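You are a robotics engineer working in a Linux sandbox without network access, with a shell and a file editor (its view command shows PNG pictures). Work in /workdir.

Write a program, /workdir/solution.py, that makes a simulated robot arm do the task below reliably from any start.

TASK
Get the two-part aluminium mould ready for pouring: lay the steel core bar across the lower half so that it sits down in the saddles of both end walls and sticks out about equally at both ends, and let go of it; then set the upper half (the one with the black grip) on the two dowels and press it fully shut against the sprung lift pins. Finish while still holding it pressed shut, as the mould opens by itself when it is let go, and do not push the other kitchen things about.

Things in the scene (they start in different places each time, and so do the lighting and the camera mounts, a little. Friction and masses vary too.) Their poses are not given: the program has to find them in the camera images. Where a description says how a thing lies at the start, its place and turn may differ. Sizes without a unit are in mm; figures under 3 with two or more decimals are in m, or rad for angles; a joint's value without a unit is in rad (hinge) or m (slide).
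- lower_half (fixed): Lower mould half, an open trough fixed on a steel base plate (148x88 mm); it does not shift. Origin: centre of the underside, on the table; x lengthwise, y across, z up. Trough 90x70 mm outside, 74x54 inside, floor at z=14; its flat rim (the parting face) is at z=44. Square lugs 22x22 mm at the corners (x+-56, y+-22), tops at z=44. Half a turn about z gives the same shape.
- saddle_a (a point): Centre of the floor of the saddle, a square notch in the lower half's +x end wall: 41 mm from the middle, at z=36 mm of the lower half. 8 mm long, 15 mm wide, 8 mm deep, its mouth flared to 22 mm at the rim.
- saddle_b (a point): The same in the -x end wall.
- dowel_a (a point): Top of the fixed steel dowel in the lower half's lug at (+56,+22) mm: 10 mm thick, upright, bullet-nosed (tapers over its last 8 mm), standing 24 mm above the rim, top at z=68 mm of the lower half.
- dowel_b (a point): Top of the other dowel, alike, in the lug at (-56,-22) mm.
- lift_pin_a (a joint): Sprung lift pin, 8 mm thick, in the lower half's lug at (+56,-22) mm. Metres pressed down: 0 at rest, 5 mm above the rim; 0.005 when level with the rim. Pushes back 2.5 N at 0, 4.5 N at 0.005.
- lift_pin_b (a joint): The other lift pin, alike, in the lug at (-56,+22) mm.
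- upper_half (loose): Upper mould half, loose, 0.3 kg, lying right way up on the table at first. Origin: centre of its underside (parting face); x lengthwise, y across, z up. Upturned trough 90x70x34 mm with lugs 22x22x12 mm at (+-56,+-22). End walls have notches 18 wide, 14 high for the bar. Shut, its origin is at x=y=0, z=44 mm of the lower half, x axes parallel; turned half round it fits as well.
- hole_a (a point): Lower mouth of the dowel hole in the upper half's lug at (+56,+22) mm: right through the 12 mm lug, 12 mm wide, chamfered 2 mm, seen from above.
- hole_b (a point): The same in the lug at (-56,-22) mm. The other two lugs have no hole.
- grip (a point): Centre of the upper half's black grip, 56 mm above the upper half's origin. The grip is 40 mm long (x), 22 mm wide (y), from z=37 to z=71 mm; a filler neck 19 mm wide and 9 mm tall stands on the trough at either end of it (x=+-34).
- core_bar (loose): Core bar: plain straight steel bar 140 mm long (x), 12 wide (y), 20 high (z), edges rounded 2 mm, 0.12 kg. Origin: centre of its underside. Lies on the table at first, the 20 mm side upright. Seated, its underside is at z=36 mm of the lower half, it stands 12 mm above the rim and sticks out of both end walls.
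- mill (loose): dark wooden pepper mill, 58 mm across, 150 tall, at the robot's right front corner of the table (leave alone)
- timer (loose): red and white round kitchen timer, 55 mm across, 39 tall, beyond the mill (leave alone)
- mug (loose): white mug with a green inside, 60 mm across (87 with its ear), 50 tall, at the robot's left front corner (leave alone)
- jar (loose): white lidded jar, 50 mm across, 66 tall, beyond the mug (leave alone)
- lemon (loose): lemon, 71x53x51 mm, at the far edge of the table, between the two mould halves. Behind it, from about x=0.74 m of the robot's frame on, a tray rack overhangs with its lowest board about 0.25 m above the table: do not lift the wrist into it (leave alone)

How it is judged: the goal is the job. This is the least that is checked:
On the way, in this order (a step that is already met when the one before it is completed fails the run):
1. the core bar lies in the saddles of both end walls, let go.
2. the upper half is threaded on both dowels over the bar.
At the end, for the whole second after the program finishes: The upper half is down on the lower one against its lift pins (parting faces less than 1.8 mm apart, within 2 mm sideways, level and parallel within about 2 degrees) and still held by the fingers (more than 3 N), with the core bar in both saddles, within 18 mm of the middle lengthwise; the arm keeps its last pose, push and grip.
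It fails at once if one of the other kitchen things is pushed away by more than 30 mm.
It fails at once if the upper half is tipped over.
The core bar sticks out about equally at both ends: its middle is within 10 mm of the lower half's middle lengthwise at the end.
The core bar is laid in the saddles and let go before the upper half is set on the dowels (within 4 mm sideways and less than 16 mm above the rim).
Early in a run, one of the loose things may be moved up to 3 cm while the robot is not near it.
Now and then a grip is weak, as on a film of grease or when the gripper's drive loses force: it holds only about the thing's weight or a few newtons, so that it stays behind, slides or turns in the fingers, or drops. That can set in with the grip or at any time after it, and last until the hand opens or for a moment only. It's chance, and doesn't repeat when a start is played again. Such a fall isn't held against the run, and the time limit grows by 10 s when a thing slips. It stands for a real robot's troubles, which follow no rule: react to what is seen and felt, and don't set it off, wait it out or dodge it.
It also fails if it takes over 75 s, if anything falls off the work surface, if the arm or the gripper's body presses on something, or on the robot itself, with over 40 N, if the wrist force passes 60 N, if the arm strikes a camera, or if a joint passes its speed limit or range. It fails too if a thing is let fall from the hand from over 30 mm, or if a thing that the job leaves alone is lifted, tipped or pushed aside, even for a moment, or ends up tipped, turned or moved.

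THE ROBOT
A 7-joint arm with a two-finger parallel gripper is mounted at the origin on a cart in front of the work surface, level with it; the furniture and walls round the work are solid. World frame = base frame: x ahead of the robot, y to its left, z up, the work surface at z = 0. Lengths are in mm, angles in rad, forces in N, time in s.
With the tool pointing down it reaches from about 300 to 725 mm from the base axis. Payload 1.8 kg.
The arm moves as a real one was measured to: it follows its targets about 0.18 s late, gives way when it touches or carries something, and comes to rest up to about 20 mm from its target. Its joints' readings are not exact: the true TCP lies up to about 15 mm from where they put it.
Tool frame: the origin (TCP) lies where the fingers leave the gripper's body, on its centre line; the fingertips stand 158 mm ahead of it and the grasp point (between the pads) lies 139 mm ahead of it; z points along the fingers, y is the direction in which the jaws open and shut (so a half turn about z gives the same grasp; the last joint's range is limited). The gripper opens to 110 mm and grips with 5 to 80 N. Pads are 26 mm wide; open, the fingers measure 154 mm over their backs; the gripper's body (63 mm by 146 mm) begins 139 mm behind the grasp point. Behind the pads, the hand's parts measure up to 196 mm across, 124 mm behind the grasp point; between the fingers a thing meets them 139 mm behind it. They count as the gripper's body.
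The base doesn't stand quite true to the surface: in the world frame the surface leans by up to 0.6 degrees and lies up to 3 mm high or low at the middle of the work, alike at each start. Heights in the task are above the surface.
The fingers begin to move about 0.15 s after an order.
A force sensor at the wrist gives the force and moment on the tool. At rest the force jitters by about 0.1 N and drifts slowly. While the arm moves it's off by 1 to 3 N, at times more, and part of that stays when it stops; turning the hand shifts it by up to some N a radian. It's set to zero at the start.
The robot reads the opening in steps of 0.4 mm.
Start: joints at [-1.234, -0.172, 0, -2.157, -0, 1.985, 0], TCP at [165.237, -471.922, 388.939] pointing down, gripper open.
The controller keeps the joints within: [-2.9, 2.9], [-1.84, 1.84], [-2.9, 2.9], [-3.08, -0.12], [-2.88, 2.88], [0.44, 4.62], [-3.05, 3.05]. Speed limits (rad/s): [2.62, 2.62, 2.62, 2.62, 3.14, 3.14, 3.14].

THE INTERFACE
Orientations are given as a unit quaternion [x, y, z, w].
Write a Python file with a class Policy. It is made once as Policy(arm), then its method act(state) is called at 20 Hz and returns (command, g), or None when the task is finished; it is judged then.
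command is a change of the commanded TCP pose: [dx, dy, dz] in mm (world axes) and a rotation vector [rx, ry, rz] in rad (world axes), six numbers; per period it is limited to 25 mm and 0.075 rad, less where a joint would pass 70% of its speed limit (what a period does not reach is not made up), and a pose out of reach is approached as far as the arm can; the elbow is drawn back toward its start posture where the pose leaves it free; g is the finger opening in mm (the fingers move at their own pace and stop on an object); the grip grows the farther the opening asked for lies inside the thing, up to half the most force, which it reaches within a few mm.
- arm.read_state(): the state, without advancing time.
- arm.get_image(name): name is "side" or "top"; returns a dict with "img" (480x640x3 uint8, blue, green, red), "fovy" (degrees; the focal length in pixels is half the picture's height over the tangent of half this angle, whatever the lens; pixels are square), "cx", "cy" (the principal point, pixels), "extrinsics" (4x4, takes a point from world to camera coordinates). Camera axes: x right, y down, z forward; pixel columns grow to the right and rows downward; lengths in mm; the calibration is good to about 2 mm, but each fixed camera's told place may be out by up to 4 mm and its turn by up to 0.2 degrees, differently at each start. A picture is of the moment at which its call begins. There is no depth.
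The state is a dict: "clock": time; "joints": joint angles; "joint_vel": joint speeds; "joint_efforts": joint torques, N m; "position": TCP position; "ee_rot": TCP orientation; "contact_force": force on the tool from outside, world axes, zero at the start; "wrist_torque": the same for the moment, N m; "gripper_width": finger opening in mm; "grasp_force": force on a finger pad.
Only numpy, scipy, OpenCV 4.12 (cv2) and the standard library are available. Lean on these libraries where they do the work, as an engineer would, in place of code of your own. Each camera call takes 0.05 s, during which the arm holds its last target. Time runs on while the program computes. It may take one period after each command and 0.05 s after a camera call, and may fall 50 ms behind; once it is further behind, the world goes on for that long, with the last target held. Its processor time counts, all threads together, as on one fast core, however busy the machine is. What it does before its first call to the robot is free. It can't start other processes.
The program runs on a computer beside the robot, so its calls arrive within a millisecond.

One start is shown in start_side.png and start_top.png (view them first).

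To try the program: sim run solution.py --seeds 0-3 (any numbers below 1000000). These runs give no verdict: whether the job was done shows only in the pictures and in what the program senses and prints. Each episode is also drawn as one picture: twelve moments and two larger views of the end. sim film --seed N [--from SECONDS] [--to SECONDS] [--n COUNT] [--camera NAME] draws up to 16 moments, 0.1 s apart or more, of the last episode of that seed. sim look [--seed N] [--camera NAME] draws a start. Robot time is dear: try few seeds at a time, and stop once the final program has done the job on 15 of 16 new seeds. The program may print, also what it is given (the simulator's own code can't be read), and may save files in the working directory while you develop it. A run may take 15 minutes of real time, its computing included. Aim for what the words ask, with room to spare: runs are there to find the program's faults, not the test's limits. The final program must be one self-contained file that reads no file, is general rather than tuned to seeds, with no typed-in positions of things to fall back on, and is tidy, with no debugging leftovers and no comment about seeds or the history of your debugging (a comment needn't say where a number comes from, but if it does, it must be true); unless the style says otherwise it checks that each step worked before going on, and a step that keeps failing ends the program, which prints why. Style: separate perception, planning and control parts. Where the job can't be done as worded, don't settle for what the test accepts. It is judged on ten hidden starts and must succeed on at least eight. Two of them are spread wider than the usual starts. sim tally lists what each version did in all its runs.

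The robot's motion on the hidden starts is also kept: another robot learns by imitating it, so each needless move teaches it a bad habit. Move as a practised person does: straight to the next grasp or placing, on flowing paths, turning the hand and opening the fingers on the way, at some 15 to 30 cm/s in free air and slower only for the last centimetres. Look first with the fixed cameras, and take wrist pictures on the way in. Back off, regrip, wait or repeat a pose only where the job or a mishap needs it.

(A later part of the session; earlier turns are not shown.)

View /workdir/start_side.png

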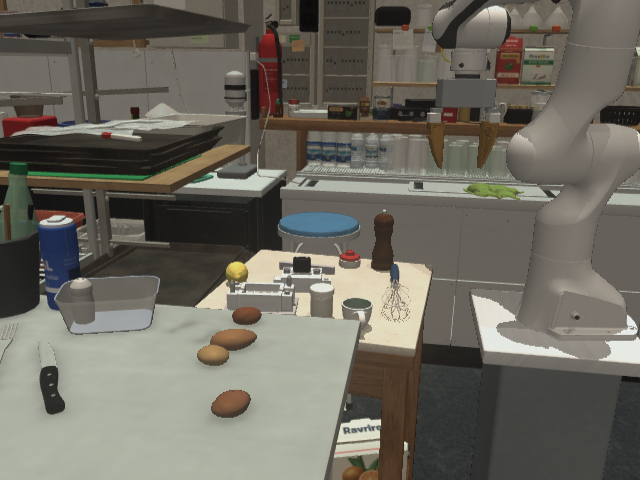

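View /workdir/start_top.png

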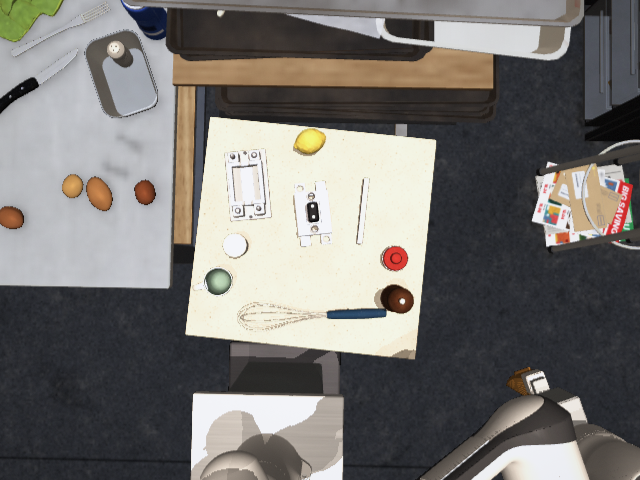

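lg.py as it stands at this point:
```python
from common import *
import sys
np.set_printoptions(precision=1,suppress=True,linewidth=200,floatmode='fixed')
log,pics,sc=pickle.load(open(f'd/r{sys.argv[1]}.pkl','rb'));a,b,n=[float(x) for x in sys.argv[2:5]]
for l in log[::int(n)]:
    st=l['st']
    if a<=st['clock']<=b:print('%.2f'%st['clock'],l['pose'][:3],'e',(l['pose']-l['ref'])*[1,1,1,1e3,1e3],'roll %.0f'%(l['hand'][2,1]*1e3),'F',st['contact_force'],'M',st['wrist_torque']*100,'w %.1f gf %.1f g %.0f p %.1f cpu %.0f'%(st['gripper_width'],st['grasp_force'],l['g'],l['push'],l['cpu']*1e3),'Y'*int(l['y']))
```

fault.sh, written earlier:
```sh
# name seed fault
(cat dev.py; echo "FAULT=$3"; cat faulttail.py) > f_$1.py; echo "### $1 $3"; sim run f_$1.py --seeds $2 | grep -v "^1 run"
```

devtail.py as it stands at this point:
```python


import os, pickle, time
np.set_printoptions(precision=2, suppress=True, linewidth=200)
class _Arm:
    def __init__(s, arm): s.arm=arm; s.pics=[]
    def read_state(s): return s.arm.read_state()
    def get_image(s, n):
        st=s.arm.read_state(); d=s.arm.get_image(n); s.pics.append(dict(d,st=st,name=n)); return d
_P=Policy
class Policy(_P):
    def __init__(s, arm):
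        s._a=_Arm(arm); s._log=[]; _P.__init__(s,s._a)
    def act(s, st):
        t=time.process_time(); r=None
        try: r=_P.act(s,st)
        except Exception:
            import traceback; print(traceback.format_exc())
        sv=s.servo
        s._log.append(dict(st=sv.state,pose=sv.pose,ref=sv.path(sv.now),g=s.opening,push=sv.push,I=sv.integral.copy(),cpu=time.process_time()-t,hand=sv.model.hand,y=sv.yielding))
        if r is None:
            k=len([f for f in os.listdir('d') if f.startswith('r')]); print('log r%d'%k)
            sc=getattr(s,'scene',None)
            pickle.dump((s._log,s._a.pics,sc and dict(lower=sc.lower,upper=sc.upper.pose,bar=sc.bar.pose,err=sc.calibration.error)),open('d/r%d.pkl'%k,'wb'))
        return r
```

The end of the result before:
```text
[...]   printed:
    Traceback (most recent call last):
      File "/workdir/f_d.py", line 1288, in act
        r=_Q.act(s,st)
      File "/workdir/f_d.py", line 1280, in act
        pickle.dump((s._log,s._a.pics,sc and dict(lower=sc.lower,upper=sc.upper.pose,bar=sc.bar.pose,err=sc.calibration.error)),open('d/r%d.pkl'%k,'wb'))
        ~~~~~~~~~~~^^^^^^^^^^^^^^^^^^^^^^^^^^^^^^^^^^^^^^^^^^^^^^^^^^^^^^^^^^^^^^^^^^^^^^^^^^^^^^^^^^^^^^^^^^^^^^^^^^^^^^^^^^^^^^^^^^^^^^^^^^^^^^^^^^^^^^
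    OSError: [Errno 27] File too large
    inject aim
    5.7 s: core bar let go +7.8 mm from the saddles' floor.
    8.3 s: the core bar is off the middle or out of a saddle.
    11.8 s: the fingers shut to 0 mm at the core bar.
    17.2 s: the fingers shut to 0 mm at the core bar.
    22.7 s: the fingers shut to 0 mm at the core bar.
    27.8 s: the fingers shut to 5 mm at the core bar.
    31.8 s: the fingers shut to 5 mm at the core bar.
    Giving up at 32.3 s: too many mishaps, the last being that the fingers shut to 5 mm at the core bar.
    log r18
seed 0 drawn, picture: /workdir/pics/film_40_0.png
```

```bash
cd /workdir; wc -l s?_*.py; rm d/r18.pkl; sed -i "s/pickle.dump((s._log,s._a.pics,/pickle.dump((s._log,s._a.pics[:60],/" devtail.py; sed -i "s/k=len(\[f for f in os.listdir('d') if f.startswith('r')\])/k=1+max(int(f[1:-4]) for f in os.listdir('d') if f.startswith('r'))/" devtail.py; sim film --seed 0 --from 5.5 --to 14 --n 12 --camera top; python3 lg.py 16 2.4 7 2 | cut -c1-170
```

```text
  141 s1_head.py
  548 s2_perc.py
  139 s3_plan.py
  122 s4_ctrl.py
  306 s5_task.py
 1256 total
picture: /workdir/pics/part_0_0.png
2.40 [ 502.7 -128.2   89.4] e [ 2.9 -3.2  4.8 11.1 -3.5] roll -7 F [-4.5 -2.5 -0.4] M [-7.7  9.6  4.9] w 35.9 gf 0.0 g 36 p 0.0 cpu 3 
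2.50 [ 519.1 -108.2   71.1] e [ 2.1 -1.4  2.4 -2.7  0.0] roll -0 F [-5.5 -2.0 -0.7] M [ 7.5 18.1  3.3] w 35.9 gf 0.0 g 36 p 0.0 cpu 2 
2.65 [536.2 -86.4  43.9] e [-0.4 -0.1 -1.2 -2.4  1.5] roll 3 F [-5.0 -2.0 -0.9] M [ 6.4 19.4  6.0] w 35.9 gf 0.0 g 36 p 0.0 cpu 22 
2.75 [543.2 -77.7  30.5] e [ 0.5  2.1 -1.0 -6.0  1.2] roll 5 F [-4.7 -0.9 -1.8] M [12.9 17.7  5.6] w 35.9 gf 0.0 g 36 p 0.0 cpu 3 
2.85 [545.6 -75.7  21.3] e [ 1.3  2.4 -0.3 -4.5  0.6] roll 5 F [-5.8 -2.8 -0.6] M [ 6.0 28.5  5.3] w 35.9 gf 0.0 g 36 p 0.0 cpu 3 
2.95 [547.5 -78.2  19.2] e [ 3.3 -0.2  3.9 -5.7 -4.2] roll 0 F [-6.3 -2.5  8.8] M [-2.5 61.1  3.2] w 35.9 gf 3.9 g 36 p 0.0 cpu 4 
3.05 [548.2 -79.3  18.9] e [ 4.1 -1.3  7.2 -6.0 -6.7] roll -3 F [-6.9 -1.7 10.5] M [26.3 59.2  2.9] w 35.9 gf 5.6 g 36 p 0.0 cpu 1 
3.20 [548.1 -78.9  20.2] e [ 4.0 -1.0  7.4 -4.2 -8.1] roll -6 F [-5.4 -3.0  0.6] M [-4.1 16.3  5.3] w 35.9 gf 0.3 g 36 p 0.0 cpu 1 
3.30 [544.8 -77.5  21.4] e [ 0.8  0.5 -0.3 -3.8 -3.3] roll 2 F [-6.2 -2.5 -1.8] M [ 6.0 32.8  5.5] w 35.9 gf 0.0 g 36 p 0.0 cpu 1 
3.45 [539.0 -83.2  35.9] e [-1.9 -0.9 -8.9 -0.8  5.5] roll 8 F [-5.5 -1.6 -1.2] M [10.4 16.9  5.3] w 35.9 gf 0.0 g 36 p 0.0 cpu 43 
3.55 [532.8 -94.9  56.6] e [-0.8 -2.3 -6.2  0.8  4.6] roll 5 F [-4.5 -3.4 -1.5] M [-0.3 12.6  4.9] w 35.9 gf 0.0 g 36 p 0.0 cpu 1 
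3.65 [ 521.5 -110.1   78.9] e [-0.1 -0.9 -1.9  2.5  3.1] roll 2 F [-5.8 -2.1 -0.6] M [ 7.7 16.5  4.9] w 35.9 gf 0.0 g 36 p 0.0 cpu 3 
3.80 [ 496.6 -141.3  109.1] e [-3.0 -1.3  1.3  3.9  3.4] roll -1 F [-5.9 -3.7  0.8] M [-6.5 37.3  4.7] w 35.9 gf 0.0 g 36 p 0.0 cpu 1 
3.90 [ 481.6 -162.8  126.9] e [-3.2 -2.1  1.1  0.6  0.6] roll -3 F [-6.1 -3.9 -1.0] M [-9.6 33.8  4.7] w 35.9 gf 0.0 g 36 p 0.0 cpu 1 
4.05 [ 460.5 -190.7  147.3] e [-2.1  1.1 -1.0  1.8  1.7] roll -0 F [-5.4 -2.0  0.8] M [ 9.1 23.4  5.1] w 35.9 gf 0.0 g 36 p 0.0 cpu 94 
4.15 [ 446.4 -211.8  155.5] e [-1.3  0.8 -1.2  0.4  0.3] roll 0 F [-5.7 -4.0  0.2] M [-7.1 31.0  5.4] w 35.9 gf 0.0 g 36 p 0.0 cpu 3 
4.25 [ 432.9 -232.1  158.9] e [-0.0  1.1 -0.9 -0.9 -2.8] roll 2 F [-5.7 -3.8  0.9] M [-4.6 26.9  5.6] w 35.9 gf 0.0 g 36 p 0.0 cpu 1 
4.40 [ 410.5 -264.2  159.6] e [-0.2  0.2 -0.4  0.5 -3.6] roll 1 F [-7.1 -2.9 -0.3] M [-12.2  32.9   5.7] w 35.9 gf 0.0 g 36 p 0.0 cpu 2 
4.50 [ 395.8 -284.6  159.6] e [ 0.0  0.5 -0.4 -1.9 -3.9] roll 2 F [-5.9 -3.2 -1.2] M [-7.9 28.0  4.5] w 35.9 gf 0.0 g 36 p 0.0 cpu 1 
4.65 [ 373.2 -313.3  159.8] e [-0.1  3.2 -1.0  0.6 -4.4] roll 1 F [-4.8 -2.7 -0.2] M [-0.9 20.8  5.2] w 35.9 gf 0.0 g 36 p 0.0 cpu 58 
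4.75 [ 356.9 -333.0  158.2] e [-1.9  3.8 -0.8 -1.2 -4.0] roll 4 F [-7.6 -4.3  0.0] M [-10.6  43.1   5.4] w 35.9 gf 0.0 g 36 p 0.0 cpu 4 
4.85 [ 345.8 -351.8  157.3] e [ 0.3  3.7 -0.2 -1.0 -3.9] roll 4 F [-6.7 -4.3 -1.1] M [-12.4  42.7   2.4] w 35.9 gf 0.0 g 36 p 0.0 cpu 2 
5.00 [ 337.0 -372.3  158.3] e [ 4.0  0.6  0.2 -1.1 -3.1] roll -1 F [-6.4 -5.1 -0.1] M [-28.5  38.9   4.6] w 35.9 gf 0.0 g 36 p 0.0 cpu 1 
5.10 [ 335.2 -372.2  158.1] e [ 2.1  0.8 -1.3 -1.9  1.3] roll 3 F [-8.3 -4.3 -1.1] M [-19.9  50.9   5.2] w 35.9 gf 0.0 g 36 p 0.0 cpu 4 
5.25 [ 347.0 -356.3  159.0] e [ 0.9 -0.5 -1.0 -3.8  4.0] roll 2 F [-7.2 -6.3  0.2] M [-26.4  41.8   3.3] w 35.9 gf 0.0 g 36 p 0.0 cpu 25 
5.35 [ 361.2 -337.0  159.6] e [ 0.9  0.1 -0.4 -4.1  6.0] roll 0 F [-5.6 -3.0  0.6] M [-5.4 23.3  3.4] w 35.9 gf 0.0 g 36 p 0.0 cpu 4 
5.45 [ 375.5 -316.1  159.8] e [-0.1  0.6 -0.2 -3.4  5.3] roll 1 F [-6.5 -2.8  0.2] M [-0.9 26.4  7.3] w 35.9 gf 0.0 g 36 p 0.0 cpu 2 
5.60 [ 397.8 -285.5  160.0] e [-0.8  0.7 -0.0 -4.8  4.7] roll -0 F [-5.8 -2.3  0.6] M [ 1.4 21.1  5.6] w 35.9 gf 0.0 g 36 p 0.0 cpu 2 
5.70 [ 412.5 -265.3  159.7] e [-1.5  0.6  0.0 -2.7  3.7] roll -2 F [-5.8 -3.3  0.8] M [-1.8 27.6  5.8] w 35.9 gf 0.0 g 36 p 0.0 cpu 1 
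5.85 [ 434.6 -236.0  153.0] e [-2.4 -0.7  0.2 -3.7  0.9] roll -4 F [-6.4 -3.8  0.8] M [-7.7 39.1  5.2] w 35.9 gf 0.0 g 36 p 0.0 cpu 32 
5.95 [ 450.8 -215.5  140.4] e [-1.6 -0.6 -1.1 -3.3  0.3] roll -3 F [-4.4 -2.7  1.2] M [ 1.1 24.3  5.9] w 35.9 gf 0.0 g 36 p 0.0 cpu 2 
6.05 [ 465.6 -194.9  124.4] e [-2.1 -0.3 -1.4 -3.7 -0.0] roll 0 F [-5.8 -3.0  0.2] M [-5.5 29.5  4.5] w 35.9 gf 0.0 g 36 p 0.0 cpu 2 
6.20 [ 487.5 -165.1   98.9] e [-3.2 -1.1 -1.0 -4.3  2.4] roll -5 F [-6.1 -2.8 -0.0] M [-3.2 26.2  6.1] w 35.9 gf 0.0 g 36 p 0.0 cpu 4 
6.30 [ 503.3 -144.9   83.7] e [-2.9 -1.2  1.1 -2.3  4.4] roll -2 F [-7.6 -3.8 -0.3] M [ 6.9 33.0  5.4] w 35.9 gf 0.0 g 36 p 0.0 cpu 3 
6.45 [ 528.7 -120.5   60.6] e [ 2.3 -3.7  3.8 -2.8 -2.2] roll -3 F [-4.8 -2.1  0.2] M [-0.3 10.0  3.4] w 35.9 gf 0.0 g 36 p 0.0 cpu 35 
6.60 [ 538.3 -103.4   33.3] e [ 1.4 -0.5 -0.1 -0.7  1.4] roll 2 F [-5.7 -2.5 -1.5] M [10.0 21.2  6.3] w 35.9 gf 0.0 g 36 p 0.0 cpu 29 
6.70 [539.7 -98.5  21.0] e [ 1.2  2.3 -1.5  2.5  1.7] roll 6 F [-4.7 -2.1 -1.0] M [10.8 25.6  4.9] w 35.9 gf 0.0 g 36 p 0.0 cpu 1 
6.80 [540.2 -99.7  15.1] e [ 1.7  1.0 -0.8  2.6  1.5] roll 3 F [-6.3 -2.8 -0.8] M [-2.1 28.3  6.1] w 35.9 gf 0.0 g 36 p 0.0 cpu 2 
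6.90 [ 540.3 -101.6   11.9] e [ 1.8 -0.9 -0.2  0.2  0.6] roll 2 F [-6.2 -3.1  0.8] M [-7.9 27.3  5.9] w 35.9 gf 0.0 g 36 p 0.0 cpu 1 
7.00 [ 539.6 -101.9    8.6] e [ 1.1 -1.2 -0.1 -0.4  0.8] roll 2 F [-6.2 -3.1 -0.3] M [-8.4 29.5  5.8] w 35.9 gf 0.0 g 36 p 0.0 cpu 1
```

```bash
cd /workdir && cat s1_head.py s2_perc.py
```

```bash
cd /workdir && cat s3_plan.py s4_ctrl.py; cat fault.sh faulttail.py devtail.py
```

```bash
cd /workdir && cat s5_task.py; ls d pics | head -100
```

View /workdir/pics/part_0_0.png

```text
"""Lay the core bar in the lower mould half, set the upper half on and press it shut.

Parts of this file: arm model, perception, planning, control, and the task itself (Policy).
Lengths are in mm, angles in rad, forces in N. Poses are in the table frame, whose z = 0 is the
work surface: a part's pose is (x, y, yaw), the hand's is (x, y, z, yaw, pitch) of the point
between the fingertips.
"""
from collections import deque
from dataclasses import dataclass

import cv2
import numpy as np
from scipy.ndimage import map_coordinates
from scipy.spatial.transform import Rotation

cv2.setNumThreads(1)

PERIOD = 0.05

# Heights above the table in the lower half.
SADDLE_HEIGHT, RIM_HEIGHT, PIN_HEIGHT, DOWEL_HEIGHT = 36.0, 44.0, 49.0, 68.0


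class Mishap(Exception):
    """A step went wrong in a way that a fresh look and another try may mend."""

    def __init__(self, message, lost=None):
        super().__init__(message)
        self.lost = lost  # the part that has to be looked for, if any


class TaskFailed(Exception):
    """The job cannot be finished; the message says why."""


def rigid(rotation, translation):
    matrix = np.eye(4)
    matrix[:3, :3], matrix[:3, 3] = rotation, translation
    return matrix


def transform(matrix, points):
    return np.asarray(points, float) @ matrix[:3, :3].T + matrix[:3, 3]


def turn(rotvec):
    return Rotation.from_rotvec(rotvec).as_matrix()


def turn_between(start, end):
    return Rotation.from_matrix(end @ start.T).as_rotvec()


def part_frame(pose, height=0.0):
    return rigid(turn([0, 0, pose[2]]), [pose[0], pose[1], height])


def hand_frame(pose):
    """Frame at the fingertips: x along the pads, y across the jaws, z up toward the wrist."""
    return rigid(turn([0, 0, pose[3]]) @ turn([0, pose[4], 0]), pose[:3])


def in_hand_frame(in_hand):
    """A held part's frame within the hand's, from its (along, up, pitch)."""
    return rigid(turn([0, in_hand[2], 0]), [in_hand[0], 0, in_hand[1]])


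def half_turn_wrap(yaw):
    """All parts and the hand look alike after half a turn."""
    return (yaw + np.pi / 2) % np.pi - np.pi / 2


# ======================================================================================
# Arm model
# ======================================================================================

START_JOINTS = np.array([-1.234, -0.172, 0.0, -2.157, 0.0, 1.985, 0.0])
LINKS = [(0, 333, 0), (0, 0, -1), (0, 316, 1), (82.5, 0, 1), (-82.5, 384, -1), (0, 0, 1),
         (88, 0, 1)]  # modified DH: a, d, twist in quarter turns
FLANGE, TCP, FINGER_LENGTH = 107.0, 190.5, 158.0
FLIP = np.diag([1.0, -1.0, -1.0])  # between tool axes and hand_frame axes

# Calibration of the cell: true joint angle minus its reading, and the lean of the work surface.
JOINT_OFFSETS = np.array([0.0, 3.7, 8.5, -3.5, 18.3, -6.3, -10.5]) * 1e-3
TABLE_IN_BASE = rigid(turn([0.0033, -0.0110, 0.0]), [0.0, 0.0, -5.8])
BASE_IN_TABLE = np.linalg.inv(TABLE_IN_BASE)

# The arm's impedance controller and dynamics, identified from recorded motion (SI units).
JOINT_STIFFNESS = np.array([40, 30, 50, 25, 35, 25, 10.0])
JOINT_DAMPING = np.array([4, 6, 5, 5, 3, 2, 1.0]) + 0.2
FLANGE_STIFFNESS = np.repeat([400.0, 15.0], 3)
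FLANGE_DAMPING = np.repeat([37.0, 2.0], 3)
JOINT_FRICTION = np.array([0.7, 1.1, 0.6, 1.0, 0.7, 0.72, 0.44])
SAG_TORQUE = np.array([0, -2.4, 0, 1.1, 0, 0, 0])
ROTOR_INERTIA = np.array([0.2, 0.25, 0.2, 0.17, 0.07, 0.06, 0.04])
LINK_BODIES = [(2.93, (0, -18, -39), 0.02), (2.94, (3, -74, 9), 0.03), (2.24, (41, -5, -29), 0.02),
               (2.62, (-46, 63, -8), 0.03), (2.33, (-2, 29, -97), 0.03),
               (1.82, (60, -41, -10), 0.005), (1.63, (2, 3, 139), 0.0065)]  # mass, centre, inertia


def link_frames(joints):
    frames, matrix = [], np.eye(4)
    for (a, d, twist), angle in zip(LINKS, joints):
        c, s, ct, st = np.cos(angle), np.sin(angle), 1 - abs(twist), twist
        matrix = matrix @ np.array([[c, -s, 0, a], [s * ct, c * ct, -st, -st * d],
                                    [s * st, c * st, ct, ct * d], [0, 0, 0, 1]])
        frames.append(matrix)
    return np.array(frames)


def tip_frame(frames):
    return frames[-1] @ rigid(FLIP, [0, 0, TCP + FINGER_LENGTH])


class ArmModel:
    """Kinematics and dynamics of the arm at one joint reading."""

    def __init__(self, joints):
        self.frames = BASE_IN_TABLE @ link_frames(joints + JOINT_OFFSETS)
        self.hand = tip_frame(self.frames)
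        self.hand_as_read = tip_frame(link_frames(joints))

    def jacobian(self, point):
        axes, origins = self.frames[:, :3, 2], self.frames[:, :3, 3]
        return np.vstack([np.cross(axes, point - origins).T / 1000, axes.T])

    def impedance(self):
        """Joint-space stiffness and damping."""
        jac = self.jacobian(transform(self.frames[-1], [0, 0, FLANGE]))
        return (np.diag(JOINT_STIFFNESS) + jac.T * FLANGE_STIFFNESS @ jac,
                np.diag(JOINT_DAMPING) + jac.T * FLANGE_DAMPING @ jac)

    def inertia(self):
        total = np.diag(ROTOR_INERTIA)
        for link, (mass, centre, inertia) in enumerate(LINK_BODIES):
            jac = self.jacobian(transform(self.frames[link], centre))
            jac[:, link + 1:] = 0
            total = total + jac.T * np.repeat([mass, inertia], 3) @ jac
        return total


# ======================================================================================
# Perception
# ======================================================================================

def sample(image, pixels):
    return map_coordinates(image, [pixels[..., 1], pixels[..., 0]], order=1, mode="nearest")


def unit(vectors):
    return vectors / np.linalg.norm(vectors, axis=-1, keepdims=True)


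class Camera:
    """Pinhole camera in the table frame; `error` corrects its told place (mm) and turn (mrad)."""

    def __init__(self, shot, error=np.zeros(6)):
        self.focal = shot["img"].shape[0] / 2 / np.tan(np.radians(shot["fovy"]) / 2)
        self.principal = np.array([shot["cx"], shot["cy"]])
        told = np.asarray(shot["extrinsics"]) @ TABLE_IN_BASE
        self.rotation = turn(error[3:] / 1000) @ told[:3, :3]
        self.place = error[:3] - told[:3, :3].T @ told[:3, 3]

    def project(self, points):
        local = (points - self.place) @ self.rotation.T
        return self.principal + self.focal * local[..., :2] / local[..., 2:]

    def at_height(self, pixels, height):
        flat = (np.asarray(pixels, float) - self.principal) / self.focal
        rays = np.concatenate([flat, np.ones_like(flat[..., :1])], -1) @ self.rotation
        return self.place + rays * (height - self.place[2]) / rays[..., 2:]


class TopCalibration:
    """Finds the top camera's error from the dark round cap on the arm's wrist."""

    PRIOR = np.array([2.3, 2.3, 2.3, 1.8, 1.8, 1.8])
    PIXEL_NOISE = 0.25
    ANGLES = np.linspace(0, 2 * np.pi, 48, endpoint=False)
    RIM = np.c_[0.6 + 34.6 * np.cos(ANGLES), 0.2 + 34.2 * np.sin(ANGLES),
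                -72.5 + 7.3 * np.cos(ANGLES)]  # in the last link's frame with joint 7 at zero

    def __init__(self):
        self.error = np.zeros(6)
        self.information = np.diag(self.PRIOR ** -2.0)
        self.sightings = 0

    def update(self, shot, joints):
        wrist = ArmModel(np.r_[joints[:6], -JOINT_OFFSETS[6]]).frames[-1]
        rim = transform(wrist, self.RIM)
        camera = Camera(shot, self.error)
        shift = self._cap_shift(shot["img"], camera.project(rim))
        if shift is None:
            return
        centre = rim.mean(0)
        slope = np.array([Camera(shot, self.error + step).project(centre) - camera.project(centre)
                          for step in np.eye(6)]).T / self.PIXEL_NOISE
        self.information += slope.T @ slope
        self.error = self.error + np.linalg.solve(self.information,
                                                  slope.T @ shift / self.PIXEL_NOISE)
        self.sightings += 1

    @staticmethod
    def _cap_shift(image, rim):
        """Pixel shift from the predicted rim to the seen dark-to-bright edge, or None."""
        if (rim < 10).any() or (rim > np.array(image.shape[1::-1]) - 10).any():
            return None
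        grey = cv2.cvtColor(image, cv2.COLOR_BGR2GRAY).astype(np.float32)
        normals, shift = unit(rim - rim.mean(0)), np.zeros(2)
        for reach, tolerance in ((9.0, 2.0), (3.0, 0.8)):
            steps = np.arange(-reach, reach + 0.1, 0.25)
            profiles = sample(grey, rim[:, None] + shift + normals[:, None] * steps[:, None])
            rise = profiles[:, 6:] - profiles[:, :-6]
            peak = rise.argmax(1)
            near = np.abs(np.arange(len(steps) - 1) - peak[:, None] - 2.5) < 5.5
            weights = np.diff(profiles).clip(0) * near + 1e-6
            edges = weights @ (steps[1:] - 0.125) / weights.sum(1)
            clear = (rise.max(1) > 40) & (profiles[np.arange(len(rim)), peak] < 140)
            good = clear
            for slack in (3, 1.5, 1):
                if good.sum() < len(rim) / 2:
                    return None
                fit = np.linalg.lstsq(normals[good], edges[good], rcond=None)[0]
                good = clear & (np.abs(normals @ fit - edges) < tolerance * slack)
            shift = shift + fit
        return shift


class Shape:
    """A part as seen from above, point-symmetric: half of its walls, and boxes that it covers."""

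    CELL, REACH = 3, 96  # cell size and half width of the coarse-search templates
    YAWS = np.radians(np.arange(-90, 90, 5))

    def __init__(self, walls, boxes):
        points, normals = [], []
        for start, end, height in walls:
            length = np.linalg.norm(np.subtract(end, start))
            along = np.subtract(end, start) / length
            for distance in np.linspace(3, length - 3, max(4, int(length / 3))):
                for sign in (1, -1):
                    points.append([*(sign * (start + along * distance)), height])
                    normals.append([sign * along[1], -sign * along[0], 0])
        self.points, self.normals = np.array(points), np.array(normals)
        self.templates = [self._template(boxes, yaw) for yaw in self.YAWS]

    def _template(self, boxes, yaw):
        x, y = np.mgrid[-self.REACH:self.REACH + 1, -self.REACH:self.REACH + 1]
        along = np.abs(x * np.cos(yaw) + y * np.sin(yaw))
        across = np.abs(y * np.cos(yaw) - x * np.sin(yaw))
        outside = np.min([np.maximum(np.abs(along - cx) - hx, np.abs(across - cy) - hy)
                          for cx, cy, hx, hy in boxes], 0)
        inside, ring = (cv2.blur(mask.astype(np.float32), (3, 3))[::self.CELL, ::self.CELL]
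                        for mask in (outside <= 0, (outside > 2) & (outside <= 10)))
        return inside / inside.sum() - ring / ring.sum()


def box_shape(half_x, half_y, height):
    return Shape([((half_x, -half_y), (half_x, half_y), height),
                  ((half_x, half_y), (-half_x, half_y), height)], [(0, 0, half_x, half_y)])


LOWER_SHAPE = box_shape(74, 44, 6)
BAR_SHAPE = box_shape(70, 6, 19)
TOPPLED_BAR_SHAPE = box_shape(70, 10, 11)
UPPER_SHAPE = Shape([((45, 35), (-45, 35), 34), ((45, -9), (45, 9), 34),
                     ((67, 11), (67, 33), 12), ((67, -33), (67, -11), 12),
                     ((67, 33), (50, 33), 12), ((50, -33), (67, -33), 12),
                     ((50, 11), (67, 11), 12), ((67, -11), (50, -11), 12)],
                    [(0, 0, 45, 35), (56, 22, 11, 11)])


class Prism:
    """An obstacle: a convex footprint standing on the table."""

    def __init__(self, corners, height):
        self.corners = cv2.convexHull(np.asarray(corners, np.float32))[:, 0].astype(float)
        self.height = height
        self.centre = (self.corners.min(0) + self.corners.max(0)) / 2
        self.area = cv2.contourArea(self.corners.astype(np.float32))
        edges = np.roll(self.corners, -1, 0) - self.corners
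        self.normals = unit(np.c_[edges[:, 1], -edges[:, 0]])
        self.offsets = (self.normals * self.corners).sum(1)

    @classmethod
    def box(cls, pose, half_x, half_y, height, centre=(0, 0)):
        corners = [(centre[0] + sx * half_x, centre[1] + sy * half_y, 0)
                   for sx in (-1, 1) for sy in (-1, 1)]
        return cls(transform(part_frame(pose), corners)[:, :2], height)

    def distance(self, points):
        """Horizontal distance from the footprint, negative inside."""
        return (points[..., :2] @ self.normals.T - self.offsets).max(-1)


@dataclass(eq=False)
class Part:
    """A loose part: its build, how it is gripped, and where it is believed to lie."""
    name: str
    shape: Shape
    boxes: list  # half length, half width, bottom and top of its blocks, the largest first
    weight: float
    grip_width: float
    grip_height: float  # of the fingertips above the part's underside
    grip_offsets: tuple  # places along the part at which it may be gripped
    pose: np.ndarray = None
    height: float = 0.0  # of its underside above the table

    @property
    def frame(self):
        return part_frame(self.pose, self.height)

    def prisms(self):
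        return [Prism.box(self.pose, half_x, half_y, self.height + top)
                for half_x, half_y, _, top in self.boxes]


def new_edge_scores(camera, image, reference, plane, lines, low, high, angles, hidden=None):
    """How well an outline fits the edges that are in `image` but not in `reference`.

    The outline's `lines` (u0, v0, u1, v1) run along the x or y axis of the frame `plane`. It is
    tried at the given angles and at shifts from `low` to `high` in that plane. Returns scores
    between 0 and 1 and, for each, the candidate (u, v, angle).
    """
    cell = 1.5
    corners = np.reshape(lines, (-1, 2))
    first = corners.min(0) - 2 * cell
    size = np.ceil((corners.max(0) - first) / cell).astype(int) + 3
    templates = np.zeros((2, size[1], size[0]), np.float32)
    for line in np.round((np.reshape(lines, (-1, 2, 2)) - first) / cell).astype(int):
        cv2.line(templates[int(line[0, 1] == line[1, 1])], tuple(line[0]), tuple(line[1]), 1)
    templates *= (np.array([0.35, 0.65]) / templates.sum((1, 2)))[:, None, None]
    u, v = (np.arange(start, stop + 1e-3, cell) for start, stop in zip(low, high))
    extent = (len(u) + size[0] - 1, len(v) + size[1] - 1)
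    grid = np.float32([(0, 0), (extent[0], 0), extent, (0, extent[1])])
    now, change = image.astype(np.float32), image.astype(np.float32) - reference
    if hidden is not None:
        now[hidden] = np.nan
    scores, candidates = [], []
    for angle in angles:
        rotation = turn([0, 0, angle])
        window = transform(plane, np.c_[first + low + cell * grid, np.zeros(4)] @ rotation.T)
        warp = cv2.getPerspectiveTransform(camera.project(window).astype(np.float32), grid)
        views = [cv2.warpPerspective(picture, warp, extent) for picture in (now, change)]
        score = 0
        for axis, template in enumerate(templates):
            steps = np.minimum(*(np.abs(cv2.Sobel(view, -1, 1 - axis, axis)) for view in views))
< truncated lines 348-421 >
...he table by being less yellow."""

    def __init__(self, shot, camera, table):
        self.image, self.camera, self.table = shot["img"], camera, table
        self.value, blue = brightness_and_blueness(self.image)
        shade = table.shade(self.value)
        self.tint = blue - table.blue + table.SHADE_TINT * shade
        self.paleness = self.tint / (0.045 + 0.045 * shade)
        self.metal = ((1.5 * self.paleness - 0.25).clip(0, 1) * (self.paleness < 4)
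                      * (self.value > 0.3 * table.level) * cv2.dilate(table.inside, np.ones((7, 7))))

    def find(self, shape, near=None, keep_out=()):
        """Best match of a shape anywhere on the table, or within a few cm of the pose `near`."""
        if near is None:
            low, high = self.table.corners.min(0), self.table.corners.max(0)
            yaws = range(len(shape.YAWS))
        else:
            low, high = near[:2] - 42, near[:2] + 42
            yaws = np.nonzero(np.abs(half_turn_wrap(shape.YAWS - near[2])) < 0.33)[0]
        x, y = np.mgrid[low[0] - shape.REACH:high[0] + shape.REACH:shape.CELL,
                        low[1] - shape.REACH:high[1] + shape.REACH:shape.CELL]
        grid = np.stack([x, y, 0 * x + shape.points[:, 2].mean()], -1)
        plan = sample(self.metal, self.camera.project(grid)).astype(np.float32)
        for prism in keep_out:
            plan[prism.distance(grid) < 0] = 0
        scores = np.array([cv2.matchTemplate(plan, shape.templates[i], cv2.TM_CCORR) for i in yaws])
        index, *cell = np.unravel_index(scores.argmax(), scores.shape)
        return self.fit_outline(shape, [*(low + shape.CELL * np.array(cell)), shape.YAWS[yaws[index]]])

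    def fit_outline(self, shape, pose):
        """Moves the shape's outline onto the edges between metal and table."""
        pose = np.array(pose, float)
        for reach in (6.0, 5.0, 4.0, 3.5, 3.5):
            frame = part_frame(pose)
            normals = shape.normals @ frame[:3, :3].T
            points = transform(frame, shape.points)
            points[((self.camera.place - points) * normals).sum(1) > 0, 2] = 0  # wall in sight
            steps = np.linspace(-reach, reach, 13)
            profiles = sample(self.metal, self.camera.project(
                points[:, None] + normals[:, None] * steps[:, None]))
            valid = (profiles[:, :3].max(1) > 0.6) & (profiles[:, -2:].min(1) < 0.3)
            filled = np.maximum.accumulate(profiles[:, ::-1], axis=1)
            edges = 2 * reach * (filled / (filled[:, -1:] + 1e-6)).mean(1) - reach
            levers = np.cross(points - frame[:3, 3], normals)[:, 2]
            slope = np.c_[normals[:, :2], levers / 50]
            weighted = slope.T * (valid / (1 + (1.5 * edges / reach) ** 2))
            pose += np.linalg.solve(weighted @ slope + 0.1 * np.eye(3), weighted @ edges) / [1, 1, 50]
        pose[2] = half_turn_wrap(pose[2])
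        found = valid & (np.abs(edges) < 1.8)
        return Sighting(pose, found.mean(), found[shape.normals[:, 0] != 0].mean())

    def find_bar_on(self, lower, first):
        """Pose of the bar where it lies across the lower half, from the edges new since `first`."""
        lines = [(-70, -6, 70, -6), (-70, 6, 70, 6), (-70, -6, -70, 6), (70, -6, 70, 6)]
        plane = part_frame(lower, SADDLE_HEIGHT + 18)
        scores, candidates = new_edge_scores(self.camera, self.image, first.image, plane, lines,
                                             (-45, -45), (45, 45), np.arange(-0.6, 0.61, 0.04))
        good = candidates[scores > scores.max() - 0.06]
        poses = [np.r_[transform(plane, [u, v, 0])[:2], lower[2] + angle] for u, v, angle in good[:200]]
        spine = [(x, 0, plane[2, 3]) for x in range(-60, 61, 10)]
        shine = np.array([sample(self.value, self.camera.project(transform(part_frame(pose), spine))).mean()
                          for pose in poses])
        lit = shine > 0.9 * shine.max()  # the bar's shadow has the same outline
        return poses[np.argmax(lit * scores[scores > scores.max() - 0.06][:200])], scores.max()

    def find_grip(self, around, height):
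        """Place of the upper half's black grip near a pose, if it is there."""
        top = transform(part_frame(around, height), [(x, y, 0) for x in (-20, 20) for y in (-11, 11)])
        pixels = self.camera.project(top)
        black = ((0.5 - self.value / self.table.level) * 10).clip(0, 1)
        shift, quality = match_silhouette(black, [pixels], 30)
        return self.camera.at_height(pixels.mean(0) + shift, height)[:2] if quality > 0.4 else None

    def kitchen_things(self, parts):
        """Whatever else stands on the table, with a height that goes by its colour."""
        free = cv2.dilate(self.table.inside, np.ones((3, 3)))
        for prism in parts:
            ends = [np.c_[prism.corners, np.full(len(prism.corners), z)] for z in (0, prism.height)]
            hull = cv2.convexHull(self.camera.project(np.vstack(ends)).round().astype(np.int32))
            cv2.fillConvexPoly(free, hull, 0)
        green, red = self.image[..., 1].astype(np.float32), self.image[..., 2].astype(np.float32)
        level = self.value / self.table.level
        timer = (red > 1.7 * green) & (red > 150)
        white = (self.paleness > 0.5) | (green > 1.06 * red)
        mill = ((self.tint < -0.08) & (level < 0.5) | (level < 0.36)) & ~timer & ~white
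        lemon = (self.tint < -0.2) & (level >= 0.5) & ~timer
        angles = np.linspace(0, 2 * np.pi, 12, endpoint=False)
        things = []
        for mask, radius, widest_at, height in ((timer, 28, 22, 39), (mill, 31, 70, 150),
                                                (lemon, 27, 25, 51), (white, 26, 58, 66)):
            mask = cv2.morphologyEx(mask * free, cv2.MORPH_OPEN, np.ones((5, 5)))
            for blob in cv2.findContours(mask, cv2.RETR_EXTERNAL, cv2.CHAIN_APPROX_SIMPLE)[0]:
                if cv2.contourArea(blob) > 120:
                    hull = cv2.approxPolyDP(cv2.convexHull(blob), 0.5, True)[:, 0]
                    outline = self.camera.at_height(hull, widest_at)[:, :2]
                    disc = Prism(outline, height).centre + radius * np.c_[np.cos(angles), np.sin(angles)]
                    things.append(Prism(np.vstack([outline, disc]), height))
        return things


class SideView:
    """Side pictures: they show a part in the fingers, and one that the arm hides from above."""

    def __init__(self, shot):
        self.reference = shot["img"]
        self.camera = Camera(shot)
        self.told_principal = self.camera.principal
        self.shifts = []

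    def look(self, shot, state):
        """Takes in a picture and lines the camera up with the amber fingers in it."""
        self.image, self.hand = shot["img"], ArmModel(np.asarray(state["joints"])).hand
        blue, green, red = cv2.split(self.image.astype(np.float32) + 1)
        amber = (blue < 0.6 * red) & (green > 0.58 * red) & (green < 0.84 * red)
        self.camera.principal = self.told_principal
        gap = state["gripper_width"] / 2
        fingers = [self.camera.project(transform(self.hand, [
            (x, side * (gap + y), z) for x in (-13, 13)
            for y, z in ((0.3, 0), (1.2, 0), (23, 43), (38, 88), (0.3, 88))])) for side in (-1, 1)]
        shift, quality = match_silhouette(amber, fingers, 9, skip_rows=20)
        if quality > 0.6:
            self.shifts = self.shifts[-6:] + [shift]
        if self.shifts:
            self.camera.principal = self.told_principal + np.median(self.shifts, axis=0)
        self.fingers = cv2.dilate(amber.astype(np.uint8), np.ones((2, 2))) > 0

    def slip(self, part, in_hand):
        """The held part's new (along, up, pitch) in the hand's frame if it has slipped, else None."""
        held = in_hand_frame(in_hand)
        lowest, highest = 1 - part.boxes[-1][3] - in_hand[1], 5 - part.grip_height - in_hand[1]
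        seen, score, unmoved = self._search(part, self.hand @ held, self.reference, lowest, highest,
                                            np.arange(-0.3, 0.31, 0.05))
        if not self.shifts or score < max(0.45, unmoved + 0.08):
            return None
        return np.r_[transform(held, [seen[0], 0, seen[1]])[::2], in_hand[2] + seen[2]]

    def has_moved(self, part):
        """Whether a part on the table shows up more clearly somewhere else than where it was."""
        seen, score, _ = self._search(part, part.frame, self.reference, -15, 15, np.zeros(1))
        still_there = self._search(part, part.frame, 0, -3, 3, np.zeros(1))[2]
        return bool(self.shifts) and np.abs(seen).max() > 5 and score > max(0.44, still_there + 0.1)

    def _search(self, part, frame, reference, lowest, highest, pitches):
        """Best (along, up, pitch) of the part from `frame`, its score, and the score of staying."""
        plane = frame @ rigid(turn([np.pi / 2, 0, 0]), np.zeros(3))
        scores, candidates = new_edge_scores(self.camera, self.image, reference, plane,
                                             self._outline(part, frame), (-33, lowest), (33, highest),
                                             -pitches, self.fingers)
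        staying = (np.abs(candidates) < [3.5, 4.2, 0.06]).all(1)
        return candidates[scores.argmax()] * [1, 1, -1], scores.max(), scores[staying].max(initial=0)

    def _outline(self, part, frame):
        """The part's silhouette edges, cast from the camera onto its upright middle plane."""
        eye = transform(np.linalg.inv(frame), self.camera.place)

        def cast(x, y, z):
            return (eye + ((x, y, z) - eye) * eye[1] / (eye[1] - y))[::2]

        lines = []
        for half_x, half_y, bottom, top in part.boxes:
            near = np.copysign(half_y, eye[1])
            levels = [(near, bottom)] * (bottom == 0) + [(-near, top)] * (top > 15)
            for y, z in levels:
                (u0, v), (u1, _) = cast(-half_x, y, z), cast(half_x, y, z)
                lines.append((u0, v, u1, v))
            for x in (-half_x, half_x):
                y = max((near, -near), key=lambda y: cast(x, y, top)[0] * x)
                (u, v0), (_, v1) = cast(x, y, bottom), cast(x, y, top)
                lines.append((u, v0, u, v1))
        return lines


class Scene:
    """What is known of the things on the table, kept up to date from top pictures."""

    def __init__(self, shot):
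        self.calibration = TopCalibration()
        self.table = Tabletop(shot)
        self.first = self.latest = TopView(shot, Camera(shot), self.table)
        self.bar = Part("core bar", BAR_SHAPE, [(70, 6, 0, 20)], weight=1.2, grip_width=12,
                        grip_height=4.5, grip_offsets=(0, -7, 7, -14, 14, -20, 20))
        self.upper = Part("upper half", UPPER_SHAPE, [(67, 33, 0, 12), (45, 35, 12, 34), (20, 11, 37, 71)],
                          weight=2.9, grip_width=22, grip_height=41, grip_offsets=(0,))
        lower = self.first.find(LOWER_SHAPE)
        self.lower = lower.pose
        if not (lower.is_good(0.6) and self.find_on_table(self.upper, 0.6)
                and self.find_on_table(self.bar, 0.6)):
            raise TaskFailed("the mould halves and the core bar are not all in the top picture")
        self.things = self.first.kitchen_things(self.mould_prisms())

    def look(self, shot, state):
        """Takes in a picture, and carries what is known over to the better calibrated camera."""
        self.calibration.update(shot, np.asarray(state["joints"]))
        old, new = self.latest.camera, Camera(shot, self.calibration.error)

        def carried(points):
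            return new.at_height(old.project(np.c_[points, np.zeros(len(points))]), 0.0)[:, :2]

        def carried_pose(pose):
            start, end = carried(transform(part_frame(pose), [(-50, 0, 0), (50, 0, 0)])[:, :2])
            return np.r_[(start + end) / 2, np.arctan2(*(end - start)[::-1])]

        self.lower, self.bar.pose, self.upper.pose = map(
            carried_pose, (self.lower, self.bar.pose, self.upper.pose))
        self.things = [Prism(carried(thing.corners), thing.height) for thing in self.things]
        self.latest = TopView(shot, new, self.table)

    def follow(self, part):
        """Updates a part on the table in case it was pushed; says whether it is in sight."""
        sighting = self.latest.fit_outline(part.shape, part.pose)
        if sighting.is_good(0.5) and np.abs((sighting.pose - part.pose) * [1, 1, 60]).max() < 1.5:
            return True
        sighting = self.latest.find(part.shape, near=part.pose, keep_out=self.lower_prisms()[:1])
        if sighting.is_good(0.75):
            part.pose = sighting.pose
        return sighting.is_good(0.75)

    def find_on_table(self, part, support):
        keep_out = self.lower_prisms()[:1] + (self.upper.prisms()[:1] if part is self.bar else [])
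        sighting = self.latest.find(part.shape, keep_out=keep_out)
        if sighting.is_good(support):
            part.pose, part.height = sighting.pose, 0.0
        return sighting.is_good(support)

    def sees_lower(self):
        return self.latest.fit_outline(LOWER_SHAPE, self.lower).is_good(0.75)

    def find_on_mould(self, part):
        """Looks for a part on top of the lower half."""
        if part is self.bar:
            pose, score = self.latest.find_bar_on(self.lower, self.first)
            if score < 0.55:
                return False
            part.pose = pose
            _, across, turned = self.offset_from_lower(pose)
            part.height = SADDLE_HEIGHT if abs(across) + 41 * abs(turned) < 6.5 else RIM_HEIGHT
            return True
        place = self.latest.find_grip(self.lower, PIN_HEIGHT + 71)
        if place is None:
            return False
        threaded = np.linalg.norm(place - self.lower[:2]) < 4
        part.pose = self.lower.copy() if threaded else np.r_[place, self.lower[2]]
        part.height = PIN_HEIGHT if threaded else PIN_HEIGHT + 12
        return True

    def bar_has_toppled(self):
        keep_out = self.lower_prisms()[:1] + self.upper.prisms()[:1]
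        return self.latest.find(TOPPLED_BAR_SHAPE, keep_out=keep_out).is_good(0.8)

    def offset_from_lower(self, pose):
        place = transform(np.linalg.inv(part_frame(self.lower)), [*pose[:2], 0])
        return place[0], place[1], half_turn_wrap(pose[2] - self.lower[2])

    def bar_is_laid(self):
        return self.bar.height == SADDLE_HEIGHT and abs(self.offset_from_lower(self.bar.pose)[0]) < 7.6

    def lower_prisms(self):
        return [Prism.box(self.lower, 74, 44, 8), Prism.box(self.lower, 67, 35, PIN_HEIGHT),
                Prism.box(self.lower, 5, 5, DOWEL_HEIGHT, (56, 22)),
                Prism.box(self.lower, 5, 5, DOWEL_HEIGHT, (-56, -22))]

    def mould_prisms(self, without=None):
        return self.lower_prisms() + [prism for part in (self.bar, self.upper) if part is not without
                                      for prism in part.prisms()]

    def obstacles(self, without=None):
        return self.things + self.mould_prisms(without)
```

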